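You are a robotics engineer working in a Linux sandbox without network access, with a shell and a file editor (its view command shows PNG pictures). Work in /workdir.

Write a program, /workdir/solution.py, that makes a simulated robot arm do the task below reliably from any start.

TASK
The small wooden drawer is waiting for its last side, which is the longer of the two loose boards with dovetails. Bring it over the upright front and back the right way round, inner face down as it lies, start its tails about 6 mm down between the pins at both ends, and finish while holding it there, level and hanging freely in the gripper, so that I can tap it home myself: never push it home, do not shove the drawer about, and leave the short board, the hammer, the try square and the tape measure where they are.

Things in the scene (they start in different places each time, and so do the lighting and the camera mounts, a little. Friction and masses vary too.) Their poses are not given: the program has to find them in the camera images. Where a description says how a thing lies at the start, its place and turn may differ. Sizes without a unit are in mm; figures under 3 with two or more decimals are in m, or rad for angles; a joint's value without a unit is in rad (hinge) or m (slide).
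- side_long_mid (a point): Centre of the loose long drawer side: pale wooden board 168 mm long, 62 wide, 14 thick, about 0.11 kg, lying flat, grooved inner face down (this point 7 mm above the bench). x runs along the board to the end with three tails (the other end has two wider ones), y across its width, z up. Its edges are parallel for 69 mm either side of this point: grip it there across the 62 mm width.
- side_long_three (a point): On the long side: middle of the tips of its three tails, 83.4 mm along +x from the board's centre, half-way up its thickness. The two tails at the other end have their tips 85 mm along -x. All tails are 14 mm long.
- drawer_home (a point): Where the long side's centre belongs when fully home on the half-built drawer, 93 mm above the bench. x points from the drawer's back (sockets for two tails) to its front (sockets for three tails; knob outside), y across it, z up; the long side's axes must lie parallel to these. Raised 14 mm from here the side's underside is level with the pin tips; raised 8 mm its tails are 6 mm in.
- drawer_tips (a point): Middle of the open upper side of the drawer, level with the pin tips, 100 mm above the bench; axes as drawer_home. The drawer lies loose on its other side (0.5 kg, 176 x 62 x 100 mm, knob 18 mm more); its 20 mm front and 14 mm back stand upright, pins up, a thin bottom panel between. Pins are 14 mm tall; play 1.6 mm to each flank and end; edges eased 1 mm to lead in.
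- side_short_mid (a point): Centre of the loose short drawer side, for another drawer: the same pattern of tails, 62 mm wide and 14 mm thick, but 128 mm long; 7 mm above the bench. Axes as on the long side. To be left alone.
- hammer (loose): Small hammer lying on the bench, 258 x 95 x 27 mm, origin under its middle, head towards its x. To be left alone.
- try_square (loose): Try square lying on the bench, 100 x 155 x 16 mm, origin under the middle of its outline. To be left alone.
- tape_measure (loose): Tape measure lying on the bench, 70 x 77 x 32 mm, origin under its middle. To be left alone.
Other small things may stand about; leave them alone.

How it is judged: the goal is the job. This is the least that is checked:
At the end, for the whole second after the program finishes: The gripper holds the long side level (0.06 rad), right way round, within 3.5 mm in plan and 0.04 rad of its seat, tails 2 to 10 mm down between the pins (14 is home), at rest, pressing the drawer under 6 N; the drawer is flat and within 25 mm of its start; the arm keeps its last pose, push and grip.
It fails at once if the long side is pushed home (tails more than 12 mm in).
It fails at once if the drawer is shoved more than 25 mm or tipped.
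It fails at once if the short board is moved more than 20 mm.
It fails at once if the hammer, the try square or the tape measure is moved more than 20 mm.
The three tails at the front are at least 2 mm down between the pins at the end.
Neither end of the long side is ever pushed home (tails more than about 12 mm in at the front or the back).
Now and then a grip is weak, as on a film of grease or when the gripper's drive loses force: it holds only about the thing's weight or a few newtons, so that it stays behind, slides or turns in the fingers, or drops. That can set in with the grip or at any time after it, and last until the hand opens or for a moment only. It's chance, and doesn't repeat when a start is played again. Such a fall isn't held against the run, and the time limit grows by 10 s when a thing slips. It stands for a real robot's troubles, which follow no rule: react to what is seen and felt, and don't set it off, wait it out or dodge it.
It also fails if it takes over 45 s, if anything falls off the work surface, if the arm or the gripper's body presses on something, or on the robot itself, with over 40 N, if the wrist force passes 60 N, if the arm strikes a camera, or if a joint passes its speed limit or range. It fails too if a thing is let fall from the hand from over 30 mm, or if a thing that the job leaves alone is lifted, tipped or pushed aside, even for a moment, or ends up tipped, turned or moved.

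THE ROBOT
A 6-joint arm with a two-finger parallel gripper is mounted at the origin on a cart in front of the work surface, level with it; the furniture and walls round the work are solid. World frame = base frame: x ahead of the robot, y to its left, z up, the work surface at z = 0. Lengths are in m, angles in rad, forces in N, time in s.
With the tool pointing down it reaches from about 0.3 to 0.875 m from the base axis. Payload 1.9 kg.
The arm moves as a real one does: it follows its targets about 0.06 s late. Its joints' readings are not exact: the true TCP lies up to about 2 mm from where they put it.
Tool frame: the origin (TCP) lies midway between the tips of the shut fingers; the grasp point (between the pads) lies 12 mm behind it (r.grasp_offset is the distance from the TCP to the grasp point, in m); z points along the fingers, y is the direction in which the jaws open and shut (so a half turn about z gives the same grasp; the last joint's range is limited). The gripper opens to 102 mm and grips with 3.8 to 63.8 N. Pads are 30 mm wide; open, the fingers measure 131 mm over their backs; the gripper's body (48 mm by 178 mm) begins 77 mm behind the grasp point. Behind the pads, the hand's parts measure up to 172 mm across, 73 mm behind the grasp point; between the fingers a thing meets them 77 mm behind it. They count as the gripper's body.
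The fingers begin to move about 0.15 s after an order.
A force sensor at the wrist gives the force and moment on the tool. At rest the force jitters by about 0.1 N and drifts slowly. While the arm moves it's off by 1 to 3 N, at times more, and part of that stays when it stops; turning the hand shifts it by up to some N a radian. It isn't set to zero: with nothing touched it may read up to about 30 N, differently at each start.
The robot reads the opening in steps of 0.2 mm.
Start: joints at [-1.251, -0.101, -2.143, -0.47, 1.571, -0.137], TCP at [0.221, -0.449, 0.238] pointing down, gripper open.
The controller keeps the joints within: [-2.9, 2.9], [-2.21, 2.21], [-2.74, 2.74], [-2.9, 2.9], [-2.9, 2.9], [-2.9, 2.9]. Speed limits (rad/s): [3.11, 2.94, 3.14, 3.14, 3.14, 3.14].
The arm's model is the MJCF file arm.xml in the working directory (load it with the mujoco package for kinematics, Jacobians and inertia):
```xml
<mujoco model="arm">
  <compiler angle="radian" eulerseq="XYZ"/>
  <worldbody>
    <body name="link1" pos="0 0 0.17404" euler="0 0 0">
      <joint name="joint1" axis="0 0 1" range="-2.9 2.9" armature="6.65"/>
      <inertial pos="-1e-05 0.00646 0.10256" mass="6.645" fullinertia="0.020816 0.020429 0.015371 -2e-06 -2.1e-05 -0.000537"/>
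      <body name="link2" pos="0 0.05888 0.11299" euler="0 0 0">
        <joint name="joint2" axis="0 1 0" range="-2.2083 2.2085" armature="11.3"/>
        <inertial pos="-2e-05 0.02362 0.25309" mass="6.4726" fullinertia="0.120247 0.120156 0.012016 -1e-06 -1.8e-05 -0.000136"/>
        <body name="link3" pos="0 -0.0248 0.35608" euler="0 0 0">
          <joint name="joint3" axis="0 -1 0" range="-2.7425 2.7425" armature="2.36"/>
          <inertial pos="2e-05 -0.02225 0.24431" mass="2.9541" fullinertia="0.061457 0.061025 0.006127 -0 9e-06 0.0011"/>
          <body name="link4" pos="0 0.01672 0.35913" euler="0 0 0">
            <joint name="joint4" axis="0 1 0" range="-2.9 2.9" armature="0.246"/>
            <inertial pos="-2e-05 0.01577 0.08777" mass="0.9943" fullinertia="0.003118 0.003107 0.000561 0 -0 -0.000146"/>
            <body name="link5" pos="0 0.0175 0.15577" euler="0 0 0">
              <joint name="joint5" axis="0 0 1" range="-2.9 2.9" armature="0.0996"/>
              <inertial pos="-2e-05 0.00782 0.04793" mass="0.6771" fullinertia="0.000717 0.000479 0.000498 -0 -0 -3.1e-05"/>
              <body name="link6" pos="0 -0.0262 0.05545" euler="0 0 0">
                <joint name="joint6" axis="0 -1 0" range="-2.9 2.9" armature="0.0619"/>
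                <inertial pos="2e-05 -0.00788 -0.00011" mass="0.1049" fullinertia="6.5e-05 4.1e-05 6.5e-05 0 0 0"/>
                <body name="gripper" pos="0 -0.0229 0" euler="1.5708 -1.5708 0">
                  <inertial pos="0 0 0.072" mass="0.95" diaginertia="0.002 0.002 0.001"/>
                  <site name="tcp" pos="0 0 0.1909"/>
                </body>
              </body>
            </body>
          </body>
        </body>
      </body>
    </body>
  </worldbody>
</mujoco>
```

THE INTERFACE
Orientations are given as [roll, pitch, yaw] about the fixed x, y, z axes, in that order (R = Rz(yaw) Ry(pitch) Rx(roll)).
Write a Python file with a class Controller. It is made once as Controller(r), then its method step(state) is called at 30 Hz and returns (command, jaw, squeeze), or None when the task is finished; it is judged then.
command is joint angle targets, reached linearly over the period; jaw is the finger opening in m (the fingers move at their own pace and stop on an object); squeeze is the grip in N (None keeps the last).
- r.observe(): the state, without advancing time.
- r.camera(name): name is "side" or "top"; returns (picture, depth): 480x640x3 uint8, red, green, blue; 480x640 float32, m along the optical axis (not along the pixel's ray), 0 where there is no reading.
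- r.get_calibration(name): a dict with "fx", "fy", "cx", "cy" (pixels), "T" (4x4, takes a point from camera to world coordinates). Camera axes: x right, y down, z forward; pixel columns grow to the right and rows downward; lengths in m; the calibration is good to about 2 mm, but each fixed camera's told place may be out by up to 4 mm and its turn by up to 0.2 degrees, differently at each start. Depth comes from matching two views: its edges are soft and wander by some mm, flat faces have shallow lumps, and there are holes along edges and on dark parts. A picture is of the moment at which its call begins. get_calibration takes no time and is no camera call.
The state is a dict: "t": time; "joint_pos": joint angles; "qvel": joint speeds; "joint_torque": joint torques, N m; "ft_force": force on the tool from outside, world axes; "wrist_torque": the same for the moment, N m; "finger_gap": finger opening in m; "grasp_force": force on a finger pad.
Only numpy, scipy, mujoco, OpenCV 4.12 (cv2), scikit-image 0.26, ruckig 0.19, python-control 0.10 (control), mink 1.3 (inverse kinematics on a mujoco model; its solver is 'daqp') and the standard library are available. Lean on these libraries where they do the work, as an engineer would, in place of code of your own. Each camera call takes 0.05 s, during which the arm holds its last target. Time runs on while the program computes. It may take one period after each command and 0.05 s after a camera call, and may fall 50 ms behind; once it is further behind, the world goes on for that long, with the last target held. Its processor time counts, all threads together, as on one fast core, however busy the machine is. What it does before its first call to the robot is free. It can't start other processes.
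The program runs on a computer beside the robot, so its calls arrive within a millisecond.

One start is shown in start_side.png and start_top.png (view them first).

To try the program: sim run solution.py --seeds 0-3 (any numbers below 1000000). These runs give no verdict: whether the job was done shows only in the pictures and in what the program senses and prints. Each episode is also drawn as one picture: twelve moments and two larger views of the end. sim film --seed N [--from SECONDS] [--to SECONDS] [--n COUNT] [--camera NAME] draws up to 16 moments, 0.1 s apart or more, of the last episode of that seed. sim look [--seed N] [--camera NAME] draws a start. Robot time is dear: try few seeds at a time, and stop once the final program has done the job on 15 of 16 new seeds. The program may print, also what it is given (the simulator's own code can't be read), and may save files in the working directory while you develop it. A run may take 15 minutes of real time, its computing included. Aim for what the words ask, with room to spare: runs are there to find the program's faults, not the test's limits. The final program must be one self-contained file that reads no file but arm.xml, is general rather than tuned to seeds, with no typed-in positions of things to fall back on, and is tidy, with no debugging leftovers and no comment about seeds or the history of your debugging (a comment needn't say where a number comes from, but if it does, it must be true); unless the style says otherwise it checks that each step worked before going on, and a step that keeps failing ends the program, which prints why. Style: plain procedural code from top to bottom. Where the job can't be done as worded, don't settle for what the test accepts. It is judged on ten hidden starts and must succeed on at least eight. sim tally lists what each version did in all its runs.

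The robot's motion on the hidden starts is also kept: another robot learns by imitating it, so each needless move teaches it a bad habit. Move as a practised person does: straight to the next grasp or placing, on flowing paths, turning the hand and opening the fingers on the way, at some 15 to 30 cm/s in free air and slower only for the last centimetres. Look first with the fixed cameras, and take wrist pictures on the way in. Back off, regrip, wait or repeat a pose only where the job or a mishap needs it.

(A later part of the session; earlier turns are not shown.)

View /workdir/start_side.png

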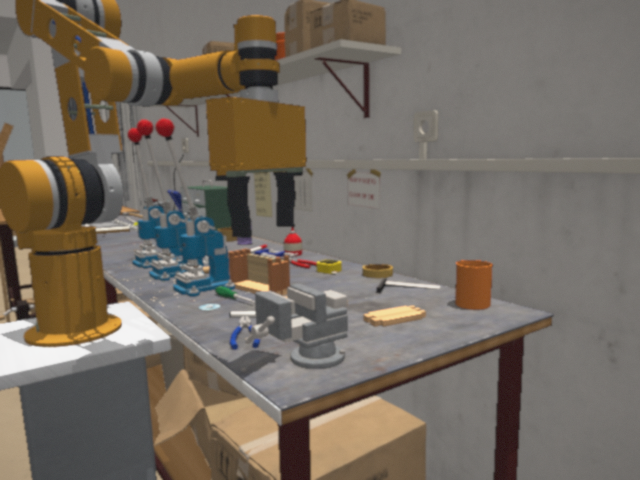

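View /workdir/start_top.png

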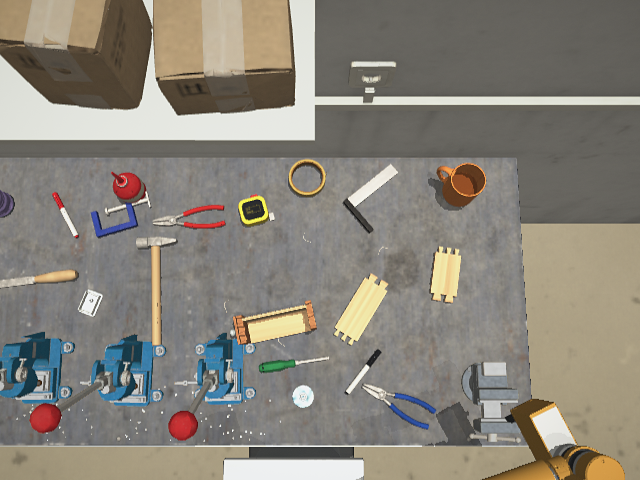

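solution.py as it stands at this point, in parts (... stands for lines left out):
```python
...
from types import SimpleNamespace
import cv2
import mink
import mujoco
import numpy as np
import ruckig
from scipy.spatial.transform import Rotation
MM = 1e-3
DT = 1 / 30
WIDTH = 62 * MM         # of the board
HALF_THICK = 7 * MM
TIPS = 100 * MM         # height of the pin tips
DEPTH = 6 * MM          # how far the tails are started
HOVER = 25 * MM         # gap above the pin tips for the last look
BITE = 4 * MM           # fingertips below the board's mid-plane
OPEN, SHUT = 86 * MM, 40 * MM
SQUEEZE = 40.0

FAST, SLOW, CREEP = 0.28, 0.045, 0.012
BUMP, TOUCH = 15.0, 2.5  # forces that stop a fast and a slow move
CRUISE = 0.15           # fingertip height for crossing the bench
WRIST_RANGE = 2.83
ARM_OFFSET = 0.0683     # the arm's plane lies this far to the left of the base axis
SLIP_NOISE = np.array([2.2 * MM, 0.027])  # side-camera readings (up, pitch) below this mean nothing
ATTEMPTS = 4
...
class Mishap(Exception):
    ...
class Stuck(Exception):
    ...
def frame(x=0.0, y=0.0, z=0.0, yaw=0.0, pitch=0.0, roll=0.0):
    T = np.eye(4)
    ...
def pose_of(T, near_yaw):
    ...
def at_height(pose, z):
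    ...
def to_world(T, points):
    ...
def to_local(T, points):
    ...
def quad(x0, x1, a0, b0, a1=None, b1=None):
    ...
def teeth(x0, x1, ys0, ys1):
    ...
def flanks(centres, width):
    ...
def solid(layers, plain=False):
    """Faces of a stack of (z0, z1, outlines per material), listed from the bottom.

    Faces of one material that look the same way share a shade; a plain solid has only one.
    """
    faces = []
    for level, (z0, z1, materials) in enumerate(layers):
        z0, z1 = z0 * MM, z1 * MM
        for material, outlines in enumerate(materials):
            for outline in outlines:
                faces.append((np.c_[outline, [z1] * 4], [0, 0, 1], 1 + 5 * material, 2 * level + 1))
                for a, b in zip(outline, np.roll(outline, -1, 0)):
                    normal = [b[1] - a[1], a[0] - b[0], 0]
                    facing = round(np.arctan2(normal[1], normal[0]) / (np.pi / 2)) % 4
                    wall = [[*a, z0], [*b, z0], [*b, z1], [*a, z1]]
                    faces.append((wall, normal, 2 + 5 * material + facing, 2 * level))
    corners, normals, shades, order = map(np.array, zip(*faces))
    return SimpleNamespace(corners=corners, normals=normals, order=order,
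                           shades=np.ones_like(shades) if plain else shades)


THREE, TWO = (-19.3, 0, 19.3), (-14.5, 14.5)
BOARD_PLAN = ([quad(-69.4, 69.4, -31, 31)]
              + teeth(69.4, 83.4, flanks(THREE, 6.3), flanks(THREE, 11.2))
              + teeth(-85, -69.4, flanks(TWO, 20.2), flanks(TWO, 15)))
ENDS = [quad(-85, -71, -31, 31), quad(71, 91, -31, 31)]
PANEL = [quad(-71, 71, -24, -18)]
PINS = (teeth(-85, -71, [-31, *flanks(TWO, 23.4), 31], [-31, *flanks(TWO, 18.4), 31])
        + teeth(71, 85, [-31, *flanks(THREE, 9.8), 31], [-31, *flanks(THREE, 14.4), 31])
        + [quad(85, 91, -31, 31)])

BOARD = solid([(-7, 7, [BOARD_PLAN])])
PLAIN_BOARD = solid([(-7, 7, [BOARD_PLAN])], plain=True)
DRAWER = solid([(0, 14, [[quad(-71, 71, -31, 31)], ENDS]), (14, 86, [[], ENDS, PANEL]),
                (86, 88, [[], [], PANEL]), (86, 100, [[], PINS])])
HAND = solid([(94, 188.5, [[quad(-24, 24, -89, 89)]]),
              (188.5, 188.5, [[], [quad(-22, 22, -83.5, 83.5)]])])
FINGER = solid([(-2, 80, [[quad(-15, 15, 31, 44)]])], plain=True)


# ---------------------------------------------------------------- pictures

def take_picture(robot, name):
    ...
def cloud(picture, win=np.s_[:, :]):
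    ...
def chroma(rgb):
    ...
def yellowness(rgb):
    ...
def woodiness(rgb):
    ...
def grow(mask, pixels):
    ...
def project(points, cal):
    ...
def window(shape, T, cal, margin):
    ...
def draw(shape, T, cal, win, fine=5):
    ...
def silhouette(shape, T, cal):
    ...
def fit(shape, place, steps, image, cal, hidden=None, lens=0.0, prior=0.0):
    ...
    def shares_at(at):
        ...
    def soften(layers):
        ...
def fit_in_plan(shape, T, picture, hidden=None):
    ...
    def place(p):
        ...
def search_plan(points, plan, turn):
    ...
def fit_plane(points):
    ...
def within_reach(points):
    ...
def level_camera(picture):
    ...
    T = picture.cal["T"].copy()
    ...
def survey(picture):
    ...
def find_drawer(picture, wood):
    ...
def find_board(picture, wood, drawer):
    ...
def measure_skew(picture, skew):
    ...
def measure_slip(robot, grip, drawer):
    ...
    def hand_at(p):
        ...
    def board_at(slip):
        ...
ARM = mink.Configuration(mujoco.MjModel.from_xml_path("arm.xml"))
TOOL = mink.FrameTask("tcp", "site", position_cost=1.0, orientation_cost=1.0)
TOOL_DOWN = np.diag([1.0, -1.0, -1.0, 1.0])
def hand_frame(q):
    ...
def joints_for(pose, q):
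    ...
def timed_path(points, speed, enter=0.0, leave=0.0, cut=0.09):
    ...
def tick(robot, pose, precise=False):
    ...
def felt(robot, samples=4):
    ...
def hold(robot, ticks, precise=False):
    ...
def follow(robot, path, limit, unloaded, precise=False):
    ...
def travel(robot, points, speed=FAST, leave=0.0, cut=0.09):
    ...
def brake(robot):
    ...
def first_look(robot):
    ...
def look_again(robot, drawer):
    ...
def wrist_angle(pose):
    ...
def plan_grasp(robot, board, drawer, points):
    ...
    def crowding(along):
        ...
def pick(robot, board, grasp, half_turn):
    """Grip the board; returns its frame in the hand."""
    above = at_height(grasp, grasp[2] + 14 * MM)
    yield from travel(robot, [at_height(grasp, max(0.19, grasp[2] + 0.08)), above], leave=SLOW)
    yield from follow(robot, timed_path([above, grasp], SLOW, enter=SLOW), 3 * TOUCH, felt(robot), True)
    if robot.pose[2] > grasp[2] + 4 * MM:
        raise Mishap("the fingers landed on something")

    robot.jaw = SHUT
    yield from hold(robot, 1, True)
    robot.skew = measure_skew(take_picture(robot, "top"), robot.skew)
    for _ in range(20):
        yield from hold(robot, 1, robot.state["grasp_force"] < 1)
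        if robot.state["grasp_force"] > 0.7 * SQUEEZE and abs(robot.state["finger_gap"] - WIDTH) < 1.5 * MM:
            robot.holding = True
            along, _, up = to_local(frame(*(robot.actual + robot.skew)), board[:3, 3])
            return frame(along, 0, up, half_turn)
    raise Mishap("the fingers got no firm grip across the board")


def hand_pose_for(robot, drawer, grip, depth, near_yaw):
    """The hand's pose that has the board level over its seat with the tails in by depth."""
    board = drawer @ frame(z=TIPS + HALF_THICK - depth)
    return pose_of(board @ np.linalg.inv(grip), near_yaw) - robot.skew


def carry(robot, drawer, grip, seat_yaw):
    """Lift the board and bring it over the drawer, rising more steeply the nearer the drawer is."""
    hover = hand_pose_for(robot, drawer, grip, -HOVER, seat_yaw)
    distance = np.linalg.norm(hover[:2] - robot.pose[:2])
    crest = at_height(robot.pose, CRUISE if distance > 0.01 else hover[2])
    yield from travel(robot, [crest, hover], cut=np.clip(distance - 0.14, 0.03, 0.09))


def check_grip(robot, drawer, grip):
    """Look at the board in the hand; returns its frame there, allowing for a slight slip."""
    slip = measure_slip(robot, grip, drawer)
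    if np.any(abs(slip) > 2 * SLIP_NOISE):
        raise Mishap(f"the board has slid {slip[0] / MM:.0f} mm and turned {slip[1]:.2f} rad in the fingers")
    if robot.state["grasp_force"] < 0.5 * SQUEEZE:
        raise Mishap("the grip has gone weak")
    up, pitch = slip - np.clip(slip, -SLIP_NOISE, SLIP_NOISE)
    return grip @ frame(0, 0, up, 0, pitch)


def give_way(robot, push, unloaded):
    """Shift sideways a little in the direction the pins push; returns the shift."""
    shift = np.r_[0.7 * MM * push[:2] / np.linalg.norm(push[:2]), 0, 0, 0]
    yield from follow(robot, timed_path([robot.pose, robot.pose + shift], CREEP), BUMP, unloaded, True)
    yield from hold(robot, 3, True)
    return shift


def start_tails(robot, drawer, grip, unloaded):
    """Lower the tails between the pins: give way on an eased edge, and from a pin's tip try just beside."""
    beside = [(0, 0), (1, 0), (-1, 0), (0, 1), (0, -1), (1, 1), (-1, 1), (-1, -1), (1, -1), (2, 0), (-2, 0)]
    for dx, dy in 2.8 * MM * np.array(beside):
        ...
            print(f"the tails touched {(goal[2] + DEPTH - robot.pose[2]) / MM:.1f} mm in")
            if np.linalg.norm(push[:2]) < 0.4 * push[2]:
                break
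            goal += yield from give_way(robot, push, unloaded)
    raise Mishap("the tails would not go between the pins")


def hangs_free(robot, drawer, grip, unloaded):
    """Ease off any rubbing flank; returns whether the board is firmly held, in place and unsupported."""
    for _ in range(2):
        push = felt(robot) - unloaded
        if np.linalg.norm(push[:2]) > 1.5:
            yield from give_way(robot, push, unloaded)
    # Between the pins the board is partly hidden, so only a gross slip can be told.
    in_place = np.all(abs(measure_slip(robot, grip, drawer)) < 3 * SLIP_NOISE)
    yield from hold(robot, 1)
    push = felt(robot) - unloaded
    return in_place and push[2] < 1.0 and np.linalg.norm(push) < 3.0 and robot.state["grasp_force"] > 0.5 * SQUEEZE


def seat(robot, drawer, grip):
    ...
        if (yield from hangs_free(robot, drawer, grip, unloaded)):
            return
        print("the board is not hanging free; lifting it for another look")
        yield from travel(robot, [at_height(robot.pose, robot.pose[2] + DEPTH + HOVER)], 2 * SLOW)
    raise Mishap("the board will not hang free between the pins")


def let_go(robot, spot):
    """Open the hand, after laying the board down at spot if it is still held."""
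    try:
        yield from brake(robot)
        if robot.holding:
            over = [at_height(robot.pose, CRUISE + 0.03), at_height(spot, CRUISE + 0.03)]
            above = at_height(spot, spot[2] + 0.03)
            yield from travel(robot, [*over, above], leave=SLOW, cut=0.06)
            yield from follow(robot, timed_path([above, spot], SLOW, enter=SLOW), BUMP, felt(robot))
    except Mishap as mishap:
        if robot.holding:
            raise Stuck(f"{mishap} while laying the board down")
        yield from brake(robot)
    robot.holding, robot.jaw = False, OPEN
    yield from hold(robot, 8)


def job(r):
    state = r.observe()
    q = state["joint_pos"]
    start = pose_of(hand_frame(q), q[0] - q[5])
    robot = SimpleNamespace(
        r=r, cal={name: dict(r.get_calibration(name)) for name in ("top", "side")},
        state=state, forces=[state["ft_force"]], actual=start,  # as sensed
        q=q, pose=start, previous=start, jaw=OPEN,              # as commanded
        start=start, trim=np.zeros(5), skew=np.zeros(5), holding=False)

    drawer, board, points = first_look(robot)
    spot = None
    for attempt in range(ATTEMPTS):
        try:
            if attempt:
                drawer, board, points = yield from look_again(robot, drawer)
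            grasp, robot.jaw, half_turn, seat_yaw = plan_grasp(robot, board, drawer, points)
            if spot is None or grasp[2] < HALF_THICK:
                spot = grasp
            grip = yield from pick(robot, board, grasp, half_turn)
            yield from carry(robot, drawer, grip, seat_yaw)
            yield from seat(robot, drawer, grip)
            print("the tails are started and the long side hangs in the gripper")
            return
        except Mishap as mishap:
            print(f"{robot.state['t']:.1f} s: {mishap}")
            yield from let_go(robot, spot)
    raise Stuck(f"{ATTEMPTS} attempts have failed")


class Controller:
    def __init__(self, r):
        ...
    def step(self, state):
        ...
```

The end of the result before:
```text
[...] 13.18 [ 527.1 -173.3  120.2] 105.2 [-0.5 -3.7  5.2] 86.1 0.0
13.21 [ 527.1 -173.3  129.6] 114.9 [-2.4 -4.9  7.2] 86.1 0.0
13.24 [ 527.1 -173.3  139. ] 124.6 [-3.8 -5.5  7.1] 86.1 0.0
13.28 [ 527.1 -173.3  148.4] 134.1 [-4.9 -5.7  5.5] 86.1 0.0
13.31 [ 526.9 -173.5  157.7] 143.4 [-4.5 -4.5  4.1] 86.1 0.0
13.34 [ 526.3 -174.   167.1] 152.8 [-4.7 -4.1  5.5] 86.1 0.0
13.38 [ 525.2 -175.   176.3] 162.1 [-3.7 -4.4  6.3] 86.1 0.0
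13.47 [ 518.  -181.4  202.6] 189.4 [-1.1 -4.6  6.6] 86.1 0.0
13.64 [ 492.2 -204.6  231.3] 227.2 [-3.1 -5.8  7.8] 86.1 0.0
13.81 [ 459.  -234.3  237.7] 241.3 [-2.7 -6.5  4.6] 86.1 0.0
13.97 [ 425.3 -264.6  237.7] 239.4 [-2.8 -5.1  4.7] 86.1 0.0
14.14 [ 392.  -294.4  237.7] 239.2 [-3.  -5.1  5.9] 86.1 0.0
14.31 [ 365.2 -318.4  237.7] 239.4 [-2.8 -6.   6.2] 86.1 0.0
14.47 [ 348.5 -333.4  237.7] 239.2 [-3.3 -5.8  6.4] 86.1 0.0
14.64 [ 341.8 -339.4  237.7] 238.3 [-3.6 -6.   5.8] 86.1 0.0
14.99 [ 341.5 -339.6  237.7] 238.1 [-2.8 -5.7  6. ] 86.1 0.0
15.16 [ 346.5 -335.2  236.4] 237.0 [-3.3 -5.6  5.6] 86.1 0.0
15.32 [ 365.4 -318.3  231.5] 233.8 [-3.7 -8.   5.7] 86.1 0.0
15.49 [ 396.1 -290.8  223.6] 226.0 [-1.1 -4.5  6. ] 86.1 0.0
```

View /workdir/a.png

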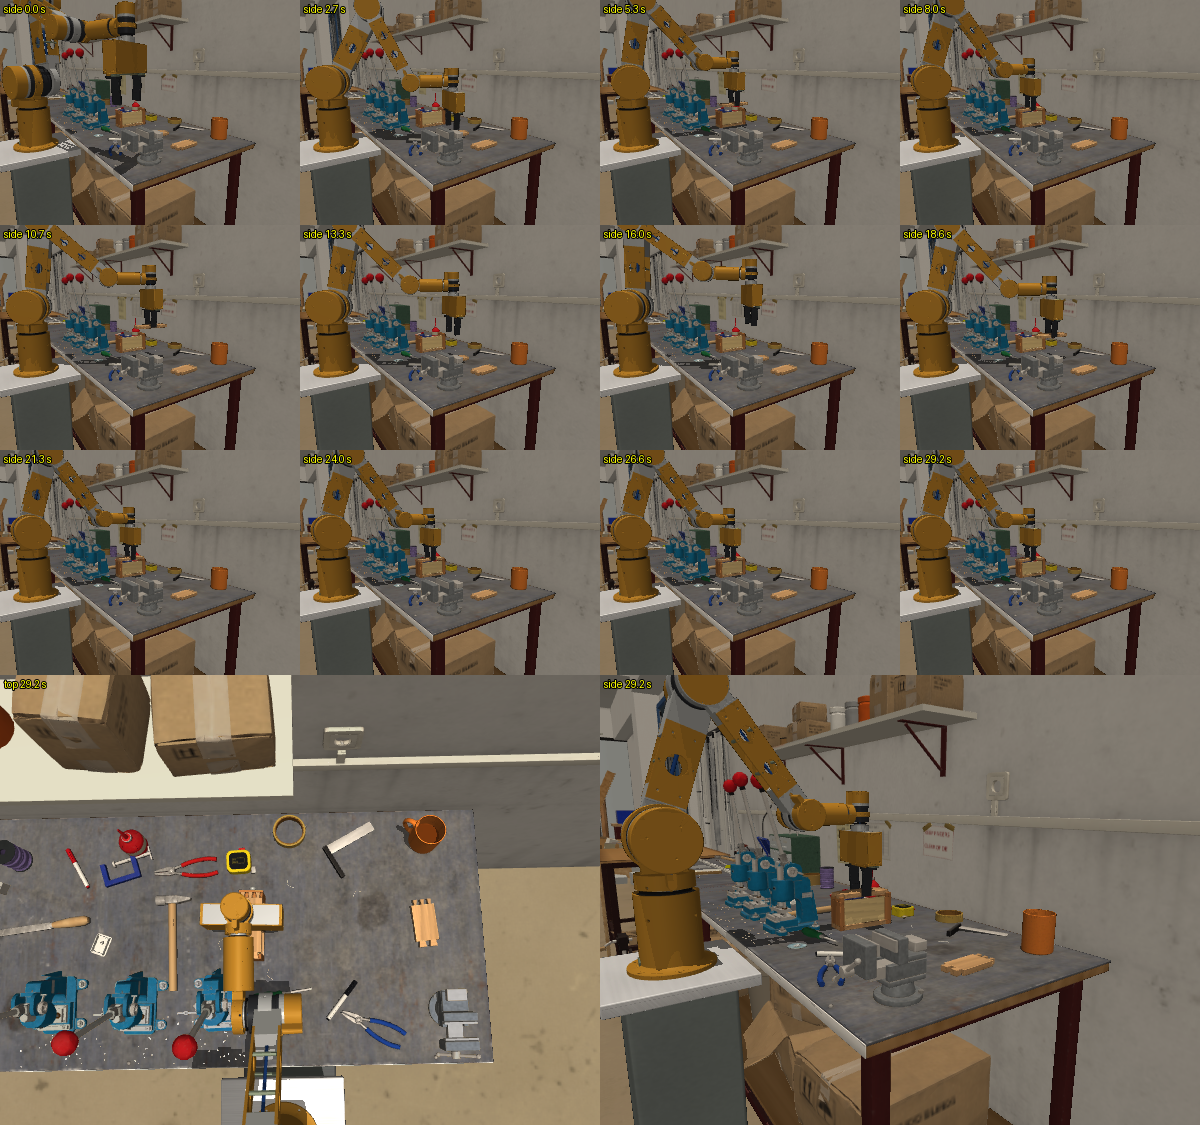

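```bash
cd /workdir; python - <<'E'
s=open('solution.py').read()
def rep(a,b):
    global s
    assert s.count(a)==1,a
    s=s.replace(a,b)
def between(a,b,new):
    global s
    i=s.index(a);j=s.index(b,i);s=s[:i]+new+s[j:]
rep("(94, 188.5,","(94.7, 189,");rep("(188.5, 188.5,","(189, 189,")
rep("SQUEEZE = 40.0\n","SQUEEZE = 40.0\nWEAK = 3.0              # pad force too low to trust with the board\n")
between("    robot.jaw = SHUT\n","def hand_pose_for",'''    robot.jaw = SHUT
    yield from hold(robot, 1, True)
    robot.skew = measure_skew(take_picture(robot, "top"), robot.skew)
    if not (yield from await_grip(robot)):
        print("the grip is not firm; closing the fingers afresh")
        robot.jaw = OPEN
        yield from hold(robot, 9)
        robot.jaw = SHUT
        if not (yield from await_grip(robot)):
            raise Mishap("the fingers get no firm grip across the board")
    robot.holding = True
    along, _, up = to_local(frame(*(robot.actual + robot.skew)), board[:3, 3])
    return frame(along, 0, up, half_turn)


''')
rep("def pick(",'''def await_grip(robot):
    """Whether the closing fingers come to press firmly on something as wide as the board."""
    for _ in range(18):
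        yield from hold(robot, 1, robot.state["grasp_force"] < 1)
        if robot.state["grasp_force"] > SQUEEZE / 2 and abs(robot.state["finger_gap"] - WIDTH) < 1.5 * MM:
            return True
    return False


def pick(''')
between("def check_grip","def give_way",'''def check_grip(robot, drawer, grip):
    """Look at the board in the hand; returns its frame there, allowing for a slight slip."""
    slip = measure_slip(robot, grip, drawer)
    if robot.alarm is not None and np.all(abs(slip - robot.alarm) < SLIP_NOISE / 3):
        return grip  # the same reading after a regrip comes from the view, not from a slip
    if np.any(abs(slip) > 2 * SLIP_NOISE):
        robot.alarm = slip
        raise Mishap(f"the board has slid {slip[0] / MM:.0f} mm and turned {slip[1]:.2f} rad in the fingers")
    up, pitch = slip - np.clip(slip, -SLIP_NOISE, SLIP_NOISE)
    return grip @ frame(0, 0, up, 0, pitch)


def check_squeeze(robot):
    if robot.state["grasp_force"] < WEAK:
        raise Mishap("the grip has gone weak")


''')
between("def hangs_free","def let_go",'''def hangs_free(robot, unloaded):
    """Ease off any rubbing flank; returns whether the drawer carries none of the board."""
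    for _ in range(2):
        push = felt(robot) - unloaded
        if np.linalg.norm(push[:2]) > 1.5:
            yield from give_way(robot, push, unloaded)
    push = felt(robot) - unloaded
    return push[2] < 1.0 and np.linalg.norm(push) < 3.0


def seat(robot, drawer, grip):
    """From above the drawer to the tails started and the board hanging free."""
    robot.skew = measure_skew(take_picture(robot, "top"), robot.skew)
    # Between the pins the board is partly hidden: only a gross slip shows, and a look from above overrules it.
    for gross in (3.5 * SLIP_NOISE, np.inf, np.inf):
        grip = check_grip(robot, drawer, grip)
        yield from hold(robot, 3)
        check_squeeze(robot)
        unloaded = felt(robot, 3)
        yield from start_tails(robot, drawer, grip, unloaded)
        if (yield from hangs_free(robot, unloaded)) and np.all(abs(measure_slip(robot, grip, drawer)) < gross):
            yield from hold(robot, 1)
            check_squeeze(robot)
            return
        print("the board does not hang as it should; lifting it for another look")
        yield from travel(robot, [at_height(robot.pose, robot.pose[2] + DEPTH + HOVER)], 2 * SLOW)
    raise Mishap("the board will not hang free between the pins")


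''')
rep("holding=False)","holding=False, alarm=None)")
open('solution.py','w').write(s)
E
cat > fault_tail.py <<'E'

_t2,_sk2,_jf,_pg2=tick,measure_skew,joints_for,plan_grasp
FS=dict(n=0,done=False,left=0,sk=0,held=False)
def tick(robot,pose,precise=False):
    FS['held']|=robot.holding
    if robot.holding:FS['n']+=1
    if FAULT[0]=='drop' and not FS['done'] and robot.holding and FAULT[1](FS['n'],robot):
        FS['done']=True;FS['left']=4;print('DROP at',robot.state['t'],robot.pose*1e3)
    j=robot.jaw
    if FS['left']:FS['left']-=1;robot.jaw=.066
    try: yield from _t2(robot,pose,precise)
    finally: robot.jaw=j
def measure_skew(p,s):
    o=_sk2(p,s);FS['sk']+=1
    return o+FAULT[1] if FAULT[0]=='skew' and FS['sk']==3 else o
def joints_for(pose,q):
    if FAULT[0]=='tilt' and not FS['done']:
        k=np.clip((FS['n']-12)/15,0,1)
        pose=pose+np.array([0,0,FAULT[2],0,FAULT[1]])*(1-k)*np.clip((.2-pose[2])/.1 if not FS['held'] else 1,0,1)
        if k==1:FS['done']=True
    return _jf(pose,q)
def plan_grasp(robot,b,d,pts):
    g,j,h,y=_pg2(robot,b,d,pts)
    if FAULT[0]=='askew': g[3]+=FAULT[1];j+=.03*abs(FAULT[1])
    return g,j,h,y
E
f(){ (cat solution.py; echo "PROBE=${4:-0}"; echo "FAULT=$2"; cat dev_tail.py fault_tail.py) > f_$1.py; echo "== $2"; sim run f_$1.py --seeds $3 | grep -v -e printed -e skew; }
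declare -f f > f.sh
f a "('skew',np.array([.0035,0,0,0,0]))" 2,3 ; f b "('skew',np.array([-.002,.0025,0,0,0]))" 1,8; f c "('drop',lambda n,r:n==3)" 21; f d "('drop',lambda n,r:n==35)" 0,12,20
```

```text
== ('skew',np.array([.0035,0,0,0,0]))
seed 2: ran (12.64 s, 0.29 s of it while the program computed)
  peaks (forces smoothed over 0.04 s; joint_speed as a share of its limit): {'wrist_N': 5.91, 'joint_speed': 0.22}
    board [ 610.2 -327.7    7.  2098.9   -0. ] drawer [ 562.4   -5.7    0.  2958.8   -0. ] along 0 jaw 0.08600000000000001
    slip [0.6 0.4] grip [-0.5  0.   4. ]
    the tails touched 1.1 mm in
    the tails touched 1.0 mm in
    slip [0.6 1.5] grip [-0.5  0.   4. ]
    the tails are started and the long side hangs in the gripper
    done at 11.3417 err [-0.1 -0.2 -0.  -0.7  0. ]
seed 3: ran (15.23 s, 0.28 s of it while the program computed)
  peaks (forces smoothed over 0.04 s; joint_speed as a share of its limit): {'wrist_N': 8.6, 'joint_speed': 0.36}
    board [ 466.7 -348.2    7.  2500.8   -0. ] drawer [ 555.9   53.5    0.  1516.5   -0. ] along 0 jaw 0.08600000000000001
    slip [ 0.2 -0.5] grip [-0.5  0.   3.8]
    the tails touched 0.6 mm in
    the tails touched 0.8 mm in
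    the tails touched 0.5 mm in
    the tails touched 0.5 mm in
    slip [ 0.8 -3.6] grip [-0.5  0.   3.8]
    the tails are started and the long side hangs in the gripper
    done at 13.9333 err [-0.1 -0.1 -0.  -0.3 -0. ]
seed 2 drawn, picture: /workdir/pics/film_42_2.png
seed 3 drawn, picture: /workdir/pics/film_42_3.png
2 run
== ('skew',np.array([-.002,.0025,0,0,0]))
seed 1: ran (12.72 s, 0.41 s of it while the program computed)
  peaks (forces smoothed over 0.04 s; joint_speed as a share of its limit): {'wrist_N': 3.91, 'joint_speed': 0.38}
    board [ 607.7 -360.     7.  2661.6   -0. ] drawer [ 558.8   26.9    0.  -845.8   -0. ] along 0 jaw 0.08600000000000001
    slip [ -0.3 -10.4] grip [-0.4  0.   4.1]
    the tails touched 0.9 mm in
    the tails touched 1.9 mm in
    slip [ -0.5 -11.6] grip [-0.4  0.   4.1]
    the tails are started and the long side hangs in the gripper
    done at 11.425 err [ 0.  -0.3 -0.1  0.1 -0. ]
seed 8: ran (10.95 s, 0.3 s of it while the program computed)
  peaks (forces smoothed over 0.04 s; joint_speed as a share of its limit): {'wrist_N': 1.91, 'joint_speed': 0.28}
    board [  487.6  -271.8     7.  -2730.7    -0. ] drawer [  493.1    77.3     0.  -1605.2    -0. ] along 0 jaw 0.08600000000000001
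    slip [ 2.3 -5.2] grip [-1.5  0.   3.8]
    the tails touched 1.6 mm in
    slip [ 0.5 -7.1] grip [-1.5  0.   3.9]
    the tails are started and the long side hangs in the gripper
    done at 9.65 err [-0.  -0.3 -0.1  0.1 -0.1]
seed 1 drawn, picture: /workdir/pics/film_44_1.png
seed 8 drawn, picture: /workdir/pics/film_44_8.png
2 run
== ('drop',lambda n,r:n==3)
seed 21: ran (15.75 s, 0.5 s of it while the program computed)
  peaks (forces smoothed over 0.04 s; joint_speed as a share of its limit): {'wrist_N': 2.2, 'joint_speed': 0.23}
    board [ 607.6 -210.9    7.   163.2   -0. ] drawer [536.1 -33.5   0.  692.4  -0. ] along 0 jaw 0.08600000000000001
    DROP at 4.125 [ 608.8 -207.4    3.2  169.6    0. ]
    4.5 s: the board slid out of the fingers
    board [ 606.8 -209.7    7.   162.8   -0. ] drawer [536.  -33.5   0.  691.9  -0. ] along 0 jaw 0.08600000000000001
    slip [-0.1  7.7] grip [-0.  0.  4.]
    slip [  0.3 -13. ] grip [-0.  0.  4.]
    the tails are started and the long side hangs in the gripper
    done at 14.45 err [-0.  -0.1  0.  -0.1  0.1]
seed 21 drawn, picture: /workdir/pics/film_45_21.png
1 run
== ('drop',lambda n,r:n==35)
seed 0: ran (16.22 s, 0.44 s of it while the program computed)
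  peaks (forces smoothed over 0.04 s; joint_speed as a share of its limit): {'wrist_N': 16.58, 'joint_speed': 0.32}
    board [ 519.7 -448.8    7.  1375.4   -0. ] drawer [ 572.9  -33.2    0.  2678.3   -0. ] along 0 jaw 0.08600000000000001
    DROP at 4.525 [  532.6  -332.5   144.  -1401.      0. ]
    4.9 s: the board slid out of the fingers
    board [ 540.3 -273.1   15.6 2001.6  -75.8] drawer [ 572.8  -33.2    0.  2678.4   -0. ] along 0 jaw 0.08600000000000001
    slip [ 1.1 -9.1] grip [-1.2  0.   1.4]
    slip [  5.  -29.2] grip [-1.2  0.   1.4]
    the tails are started and the long side hangs in the gripper
    done at 14.925 err [ 0.  -0.  -0.1 -0.6 -0. ]
seed 12: ran (16.05 s, 0.43 s of it while the program computed)
  peaks (forces smoothed over 0.04 s; joint_speed as a share of its limit): {'wrist_N': 2.92, 'joint_speed': 0.42}
    board [  614.6  -297.5     7.  -1957.9    -0. ] drawer [  628.8    -8.      0.  -2874.9    -0. ] along 0 jaw 0.08600000000000001
    DROP at 5.0 [  623.3  -181.4   141.2 -2312.5     0. ]
    5.4 s: the board slid out of the fingers
    board [  631.4  -105.9     7.  -2456.1    -0. ] drawer [  628.8    -8.1     0.  -2876.     -0. ] along -10 jaw 0.08600000000000001
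    slip [-1.8 34.1] grip [10.9  0.   4. ]
    slip [-3.1 14.5] grip [10.9  0.   4. ]
    the tails are started and the long side hangs in the gripper
    done at 14.75 err [ 0.   0.2  0.   0.5 -0. ]
seed 20: ran (16.47 s, 0.42 s of it while the program computed)
  peaks (forces smoothed over 0.04 s; joint_speed as a share of its limit): {'wrist_N': 2.31, 'joint_speed': 0.52}
    board [ 502.8 -296.     7.   863.1   -0. ] drawer [  561.2    91.7     0.  -1326.6    -0. ] along 0 jaw 0.08600000000000001
    DROP at 4.95 [ 517.6 -194.1  144.5  313.2    0. ]
    5.3 s: the board slid out of the fingers
    board [ 524.4 -158.9    7.    -0.1   -0. ] drawer [  560.8    91.5     0.  -1329.3    -0. ] along 0 jaw 0.08600000000000001
    slip [-1.5 -3.6] grip [-0.7  0.   3.8]
    slip [ -1.1 -17. ] grip [-0.7  0.   3.8]
    the tails are started and the long side hangs in the gripper
    done at 15.1667 err [-0.  -0.   0.   0.1 -0. ]
seed 0 drawn, picture: /workdir/pics/film_48_0.png
seed 12 drawn, picture: /workdir/pics/film_48_12.png
seed 20 drawn, picture: /workdir/pics/film_48_20.png
3 run
```

View /workdir/pics/film_48_0.png

```bash
cd /workdir; . ./f.sh; f e "('drop',lambda n,r:abs(r.pose[2]-.118)<.003 and n>60)" 2,3; f g "('drop',lambda n,r:n>40 and r.pose[1]>-.03)" 3,15;  f h "('tilt',.09,0)" 1,13; f i "('askew',.25)" 6,7 1
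```

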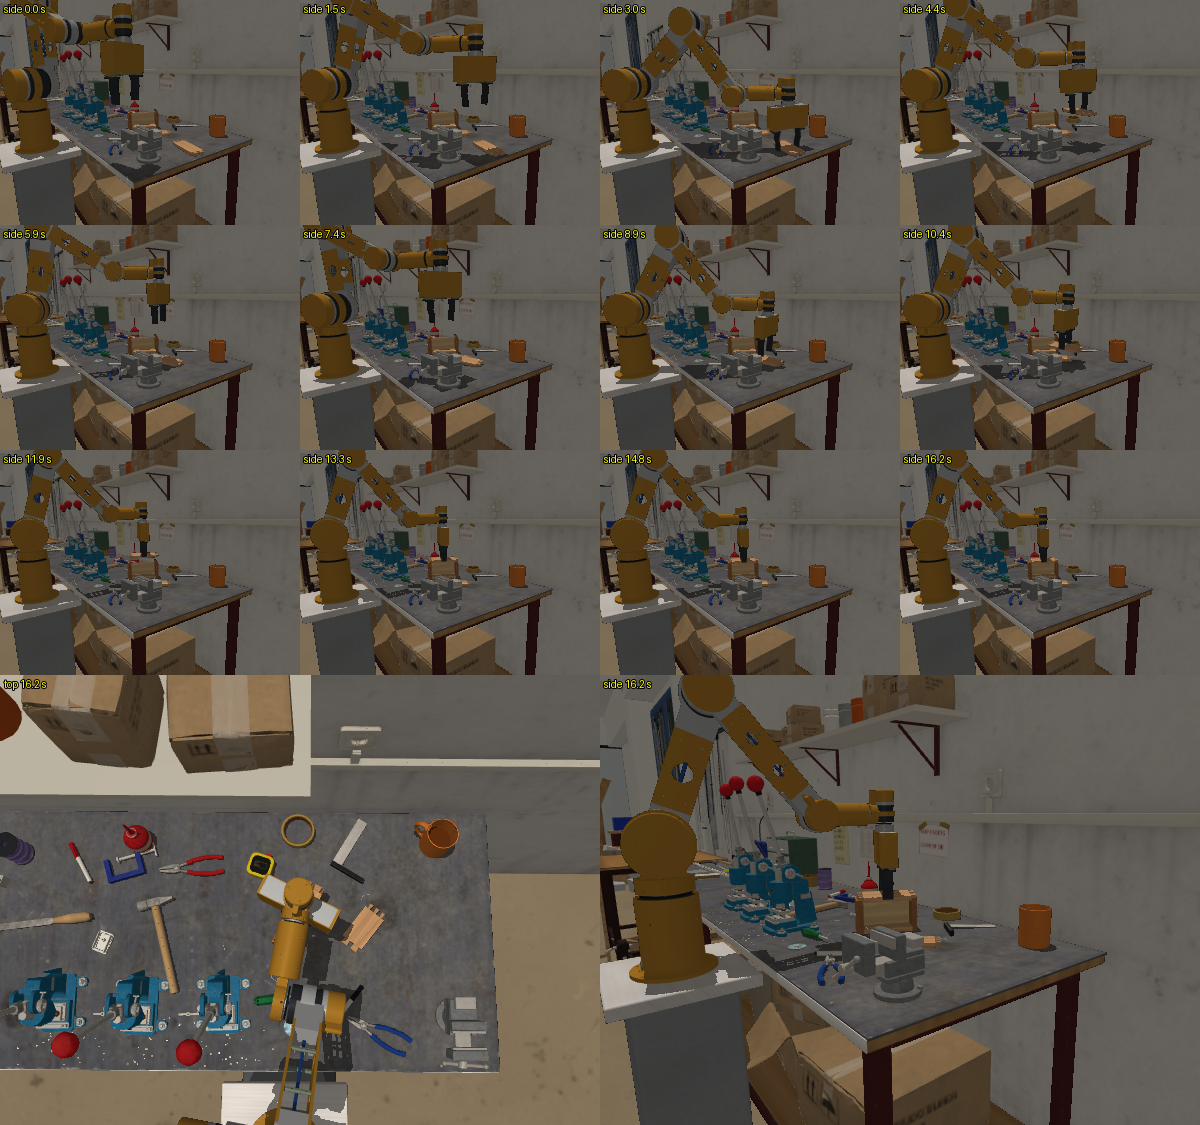

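```text
== ('drop',lambda n,r:abs(r.pose[2]-.118)<.003 and n>60)
seed 2: ran (18.82 s, 0.5 s of it while the program computed)
  peaks (forces smoothed over 0.04 s; joint_speed as a share of its limit): {'wrist_N': 2.72, 'joint_speed': 0.26}
    board [ 610.2 -327.7    7.  2098.9   -0. ] drawer [ 562.4   -5.7    0.  2958.8   -0. ] along 0 jaw 0.08600000000000001
    slip [0.9 0.1] grip [-0.5  0.   4. ]
    DROP at 6.75 [ 560.2   -3.2  120.5 -174.6    0. ]
    7.1 s: the board slid out of the fingers
    board [ 557.2   -6.3   93.7 2955.4   -8.9] drawer [ 562.1   -5.7    0.  2949.8   -0. ] along 0 jaw 0.08600000000000001
    slip [1.  5.8] grip [-0.1  0.   4. ]
    the tails touched 0.5 mm in
    the tails touched 0.5 mm in
    slip [ 1.6 13. ] grip [-0.1  0.   4. ]
    the tails are started and the long side hangs in the gripper
    done at 17.5167 err [ 0.1  0.   0.1  0.5 -0.1]
seed 3: ran (25.65 s, 0.67 s of it while the program computed)
  peaks (forces smoothed over 0.04 s; joint_speed as a share of its limit): {'wrist_N': 6.84, 'joint_speed': 0.37}
    board [ 466.7 -348.2    7.  2500.8   -0. ] drawer [ 555.9   53.5    0.  1516.5   -0. ] along 0 jaw 0.08600000000000001
    3.9 s: the board slid out of the fingers
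    board [ 463.1 -355.2    7.  2568.8   -0. ] drawer [ 555.9   53.5    0.  1516.4   -0. ] along 0 jaw 0.08600000000000001
    slip [0.1 0.9] grip [-0.2  0.   3.8]
    DROP at 12.6917 [  552.7    54.5   120.7 -1620.      0. ]
    13.1 s: the board slid out of the fingers
    board [ 553.7   57.6   94.  1532.     2.3] drawer [ 556.    53.4    0.  1518.3   -0. ] along 0 jaw 0.08600000000000001
    slip [  0.6 -11.3] grip [-0.8  0.   3.8]
    the tails touched -0.7 mm in
    the tails touched -0.6 mm in
    the tails touched 0.3 mm in
    slip [ 1.4 -3.7] grip [-0.8  0.   3.8]
    the tails are started and the long side hangs in the gripper
    done at 24.35 err [ 0.1 -0.3  0.1  0.1  0. ]
seed 2 drawn, picture: /workdir/pics/film_50_2.png
seed 3 drawn, picture: /workdir/pics/film_50_3.png
2 run
== ('drop',lambda n,r:n>40 and r.pose[1]>-.03)
seed 3: ran (12.09 s, 0.47 s of it while the program computed)
  peaks (forces smoothed over 0.04 s; joint_speed as a share of its limit): {'wrist_N': 2.25, 'joint_speed': 0.36}
    board [ 466.7 -348.2    7.  2500.8   -0. ] drawer [ 555.9   53.5    0.  1516.5   -0. ] along 0 jaw 0.08600000000000001
    DROP at 5.4083 [  535.5   -25.1   132.5 -1422.9     0. ]
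    5.8 s: the board slid out of the fingers
    giving up: the long side is not to be seen lying on its face
seed 15: ran (16.88 s, 0.4 s of it while the program computed)
  peaks (forces smoothed over 0.04 s; joint_speed as a share of its limit): {'wrist_N': 3.85, 'joint_speed': 0.44}
    board [  487.9  -269.9     7.  -2237.7    -0. ] drawer [ 497.    -8.7    0.  -152.1   -0. ] along 0 jaw 0.08600000000000001
    DROP at 5.6167 [ 492.   -29.1  130.  -316.     0. ]
    6.0 s: the board slid out of the fingers
    board [ 497.6  -10.4  100.5 -172.5  -88.9] drawer [ 494.3   -8.7    0.  -151.3   -0. ] along 0 jaw 0.08600000000000001
    slip [-0.1 12. ] grip [-0.7  0.   3.9]
    the tails touched 1.1 mm in
    slip [ -1.2 -25.3] grip [-0.7  0.   3.9]
    the tails are started and the long side hangs in the gripper
    done at 15.5833 err [-0.2 -0.1 -0.1 -0.5  0.4]
seed 3 drawn, picture: /workdir/pics/film_52_3.png
seed 15 drawn, picture: /workdir/pics/film_52_15.png
2 run
== ('tilt',.09,0)
seed 1: ran (23.67 s, 0.66 s of it while the program computed)
  peaks (forces smoothed over 0.04 s; joint_speed as a share of its limit): {'wrist_N': 3.06, 'joint_speed': 0.38}
    board [ 607.7 -360.     7.  2661.6   -0. ] drawer [ 558.8   26.9    0.  -845.8   -0. ] along 0 jaw 0.08600000000000001
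    slip [-0.8 77. ] grip [-1.   0.   3.9]
    6.8 s: the board has slid -1 mm and turned 0.08 rad in the fingers
    board [ 607.1 -359.1    7.  2660.9   -0. ] drawer [ 558.9   26.9    0.  -845.5   -0. ] along 0 jaw 0.08600000000000001
    slip [ -0.4 -11. ] grip [0.9 0.  4.1]
    slip [ -0.3 -14.3] grip [0.9 0.  4.1]
    the tails are started and the long side hangs in the gripper
    done at 22.375 err [ 0. -0.  0. -0. -0.]
seed 13: ran (22.08 s, 0.53 s of it while the program computed)
  peaks (forces smoothed over 0.04 s; joint_speed as a share of its limit): {'wrist_N': 6.95, 'joint_speed': 0.56}
    board [ 591.8 -305.9    7.   159.9   -0. ] drawer [  589.2   -29.8     0.  -1968.5    -0. ] along 0 jaw 0.08600000000000001
    slip [  -0.2 -107.6] grip [-2.3  0.   3.9]
    6.4 s: the board has slid -0 mm and turned -0.11 rad in the fingers
    board [ 591.9 -306.     7.   160.9   -0. ] drawer [  589.2   -29.8     0.  -1968.6    -0. ] along 0 jaw 0.08600000000000001
    slip [  0.2 -21.7] grip [1.6 0.  4. ]
    slip [  0.5 -22.8] grip [1.6 0.  4. ]
    the tails are started and the long side hangs in the gripper
    done at 20.7833 err [0. 0. 0. 0. 0.]
seed 1 drawn, picture: /workdir/pics/film_54_1.png
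seed 13 drawn, picture: /workdir/pics/film_54_13.png
2 run
== ('askew',.25)
seed 6: ran (20.31 s, 0.71 s of it while the program computed)
  peaks (forces smoothed over 0.04 s; joint_speed as a share of its limit): {'wrist_N': 26.85, 'joint_speed': 0.42}
    board [ 543.4 -240.     7.  2291.3   -0. ] drawer [ 519.1   32.4    0.  -240.9   -0. ] along 0 jaw 0.08600000000000001
    4.0 s: the fingers landed on something
    board [ 546.1 -237.     7.  2263.2   -0. ] drawer [ 519.1   32.4    0.  -240.8   -0. ] along 0 jaw 0.08600000000000001
    8.8 s: the fingers landed on something
    board [ 548.3 -234.3    7.  2232.4   -0. ] drawer [ 519.1   32.4    0.  -240.8   -0. ] along 0 jaw 0.08600000000000001
    13.7 s: the fingers landed on something
    board [ 550.3 -233.2    7.  2213.1   -0. ] drawer [ 519.    32.4    0.  -241.    -0. ] along 0 jaw 0.08600000000000001
    18.6 s: the fingers landed on something
    giving up: 4 attempts have failed
seed 7: ran (28.27 s, 0.73 s of it while the program computed)
  peaks (forces smoothed over 0.04 s; joint_speed as a share of its limit): {'wrist_N': 1.27, 'joint_speed': 0.39}
    board [  445.8  -298.2     7.  -2009.1    -0. ] drawer [  502.2   163.1     0.  -3055.2    -0. ] along 0 jaw 0.08600000000000001
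    the grip is not firm; closing the fingers afresh
    5.2 s: the fingers get no firm grip across the board
    board [  445.7  -298.1     7.  -2001.7    -0. ] drawer [  502.2   163.1     0.  -3055.2    -0. ] along 0 jaw 0.08600000000000001
    the grip is not firm; closing the fingers afresh
    12.4 s: the fingers get no firm grip across the board
    board [  445.4  -297.6     7.  -1993.2    -0. ] drawer [  502.2   163.1     0.  -3055.2    -0. ] along 0 jaw 0.08600000000000001
    the grip is not firm; closing the fingers afresh
    19.4 s: the fingers get no firm grip across the board
    board [  444.9  -297.2     7.  -1983.8    -0. ] drawer [  502.2   163.1     0.  -3055.2    -0. ] along 0 jaw 0.08600000000000001
    the grip is not firm; closing the fingers afresh
    26.5 s: the fingers get no firm grip across the board
    giving up: 4 attempts have failed
seed 6 drawn, picture: /workdir/pics/film_56_6.png
seed 7 drawn, picture: /workdir/pics/film_56_7.png
2 run
```

View /workdir/pics/film_52_3.png

View /workdir/pics/film_56_6.png

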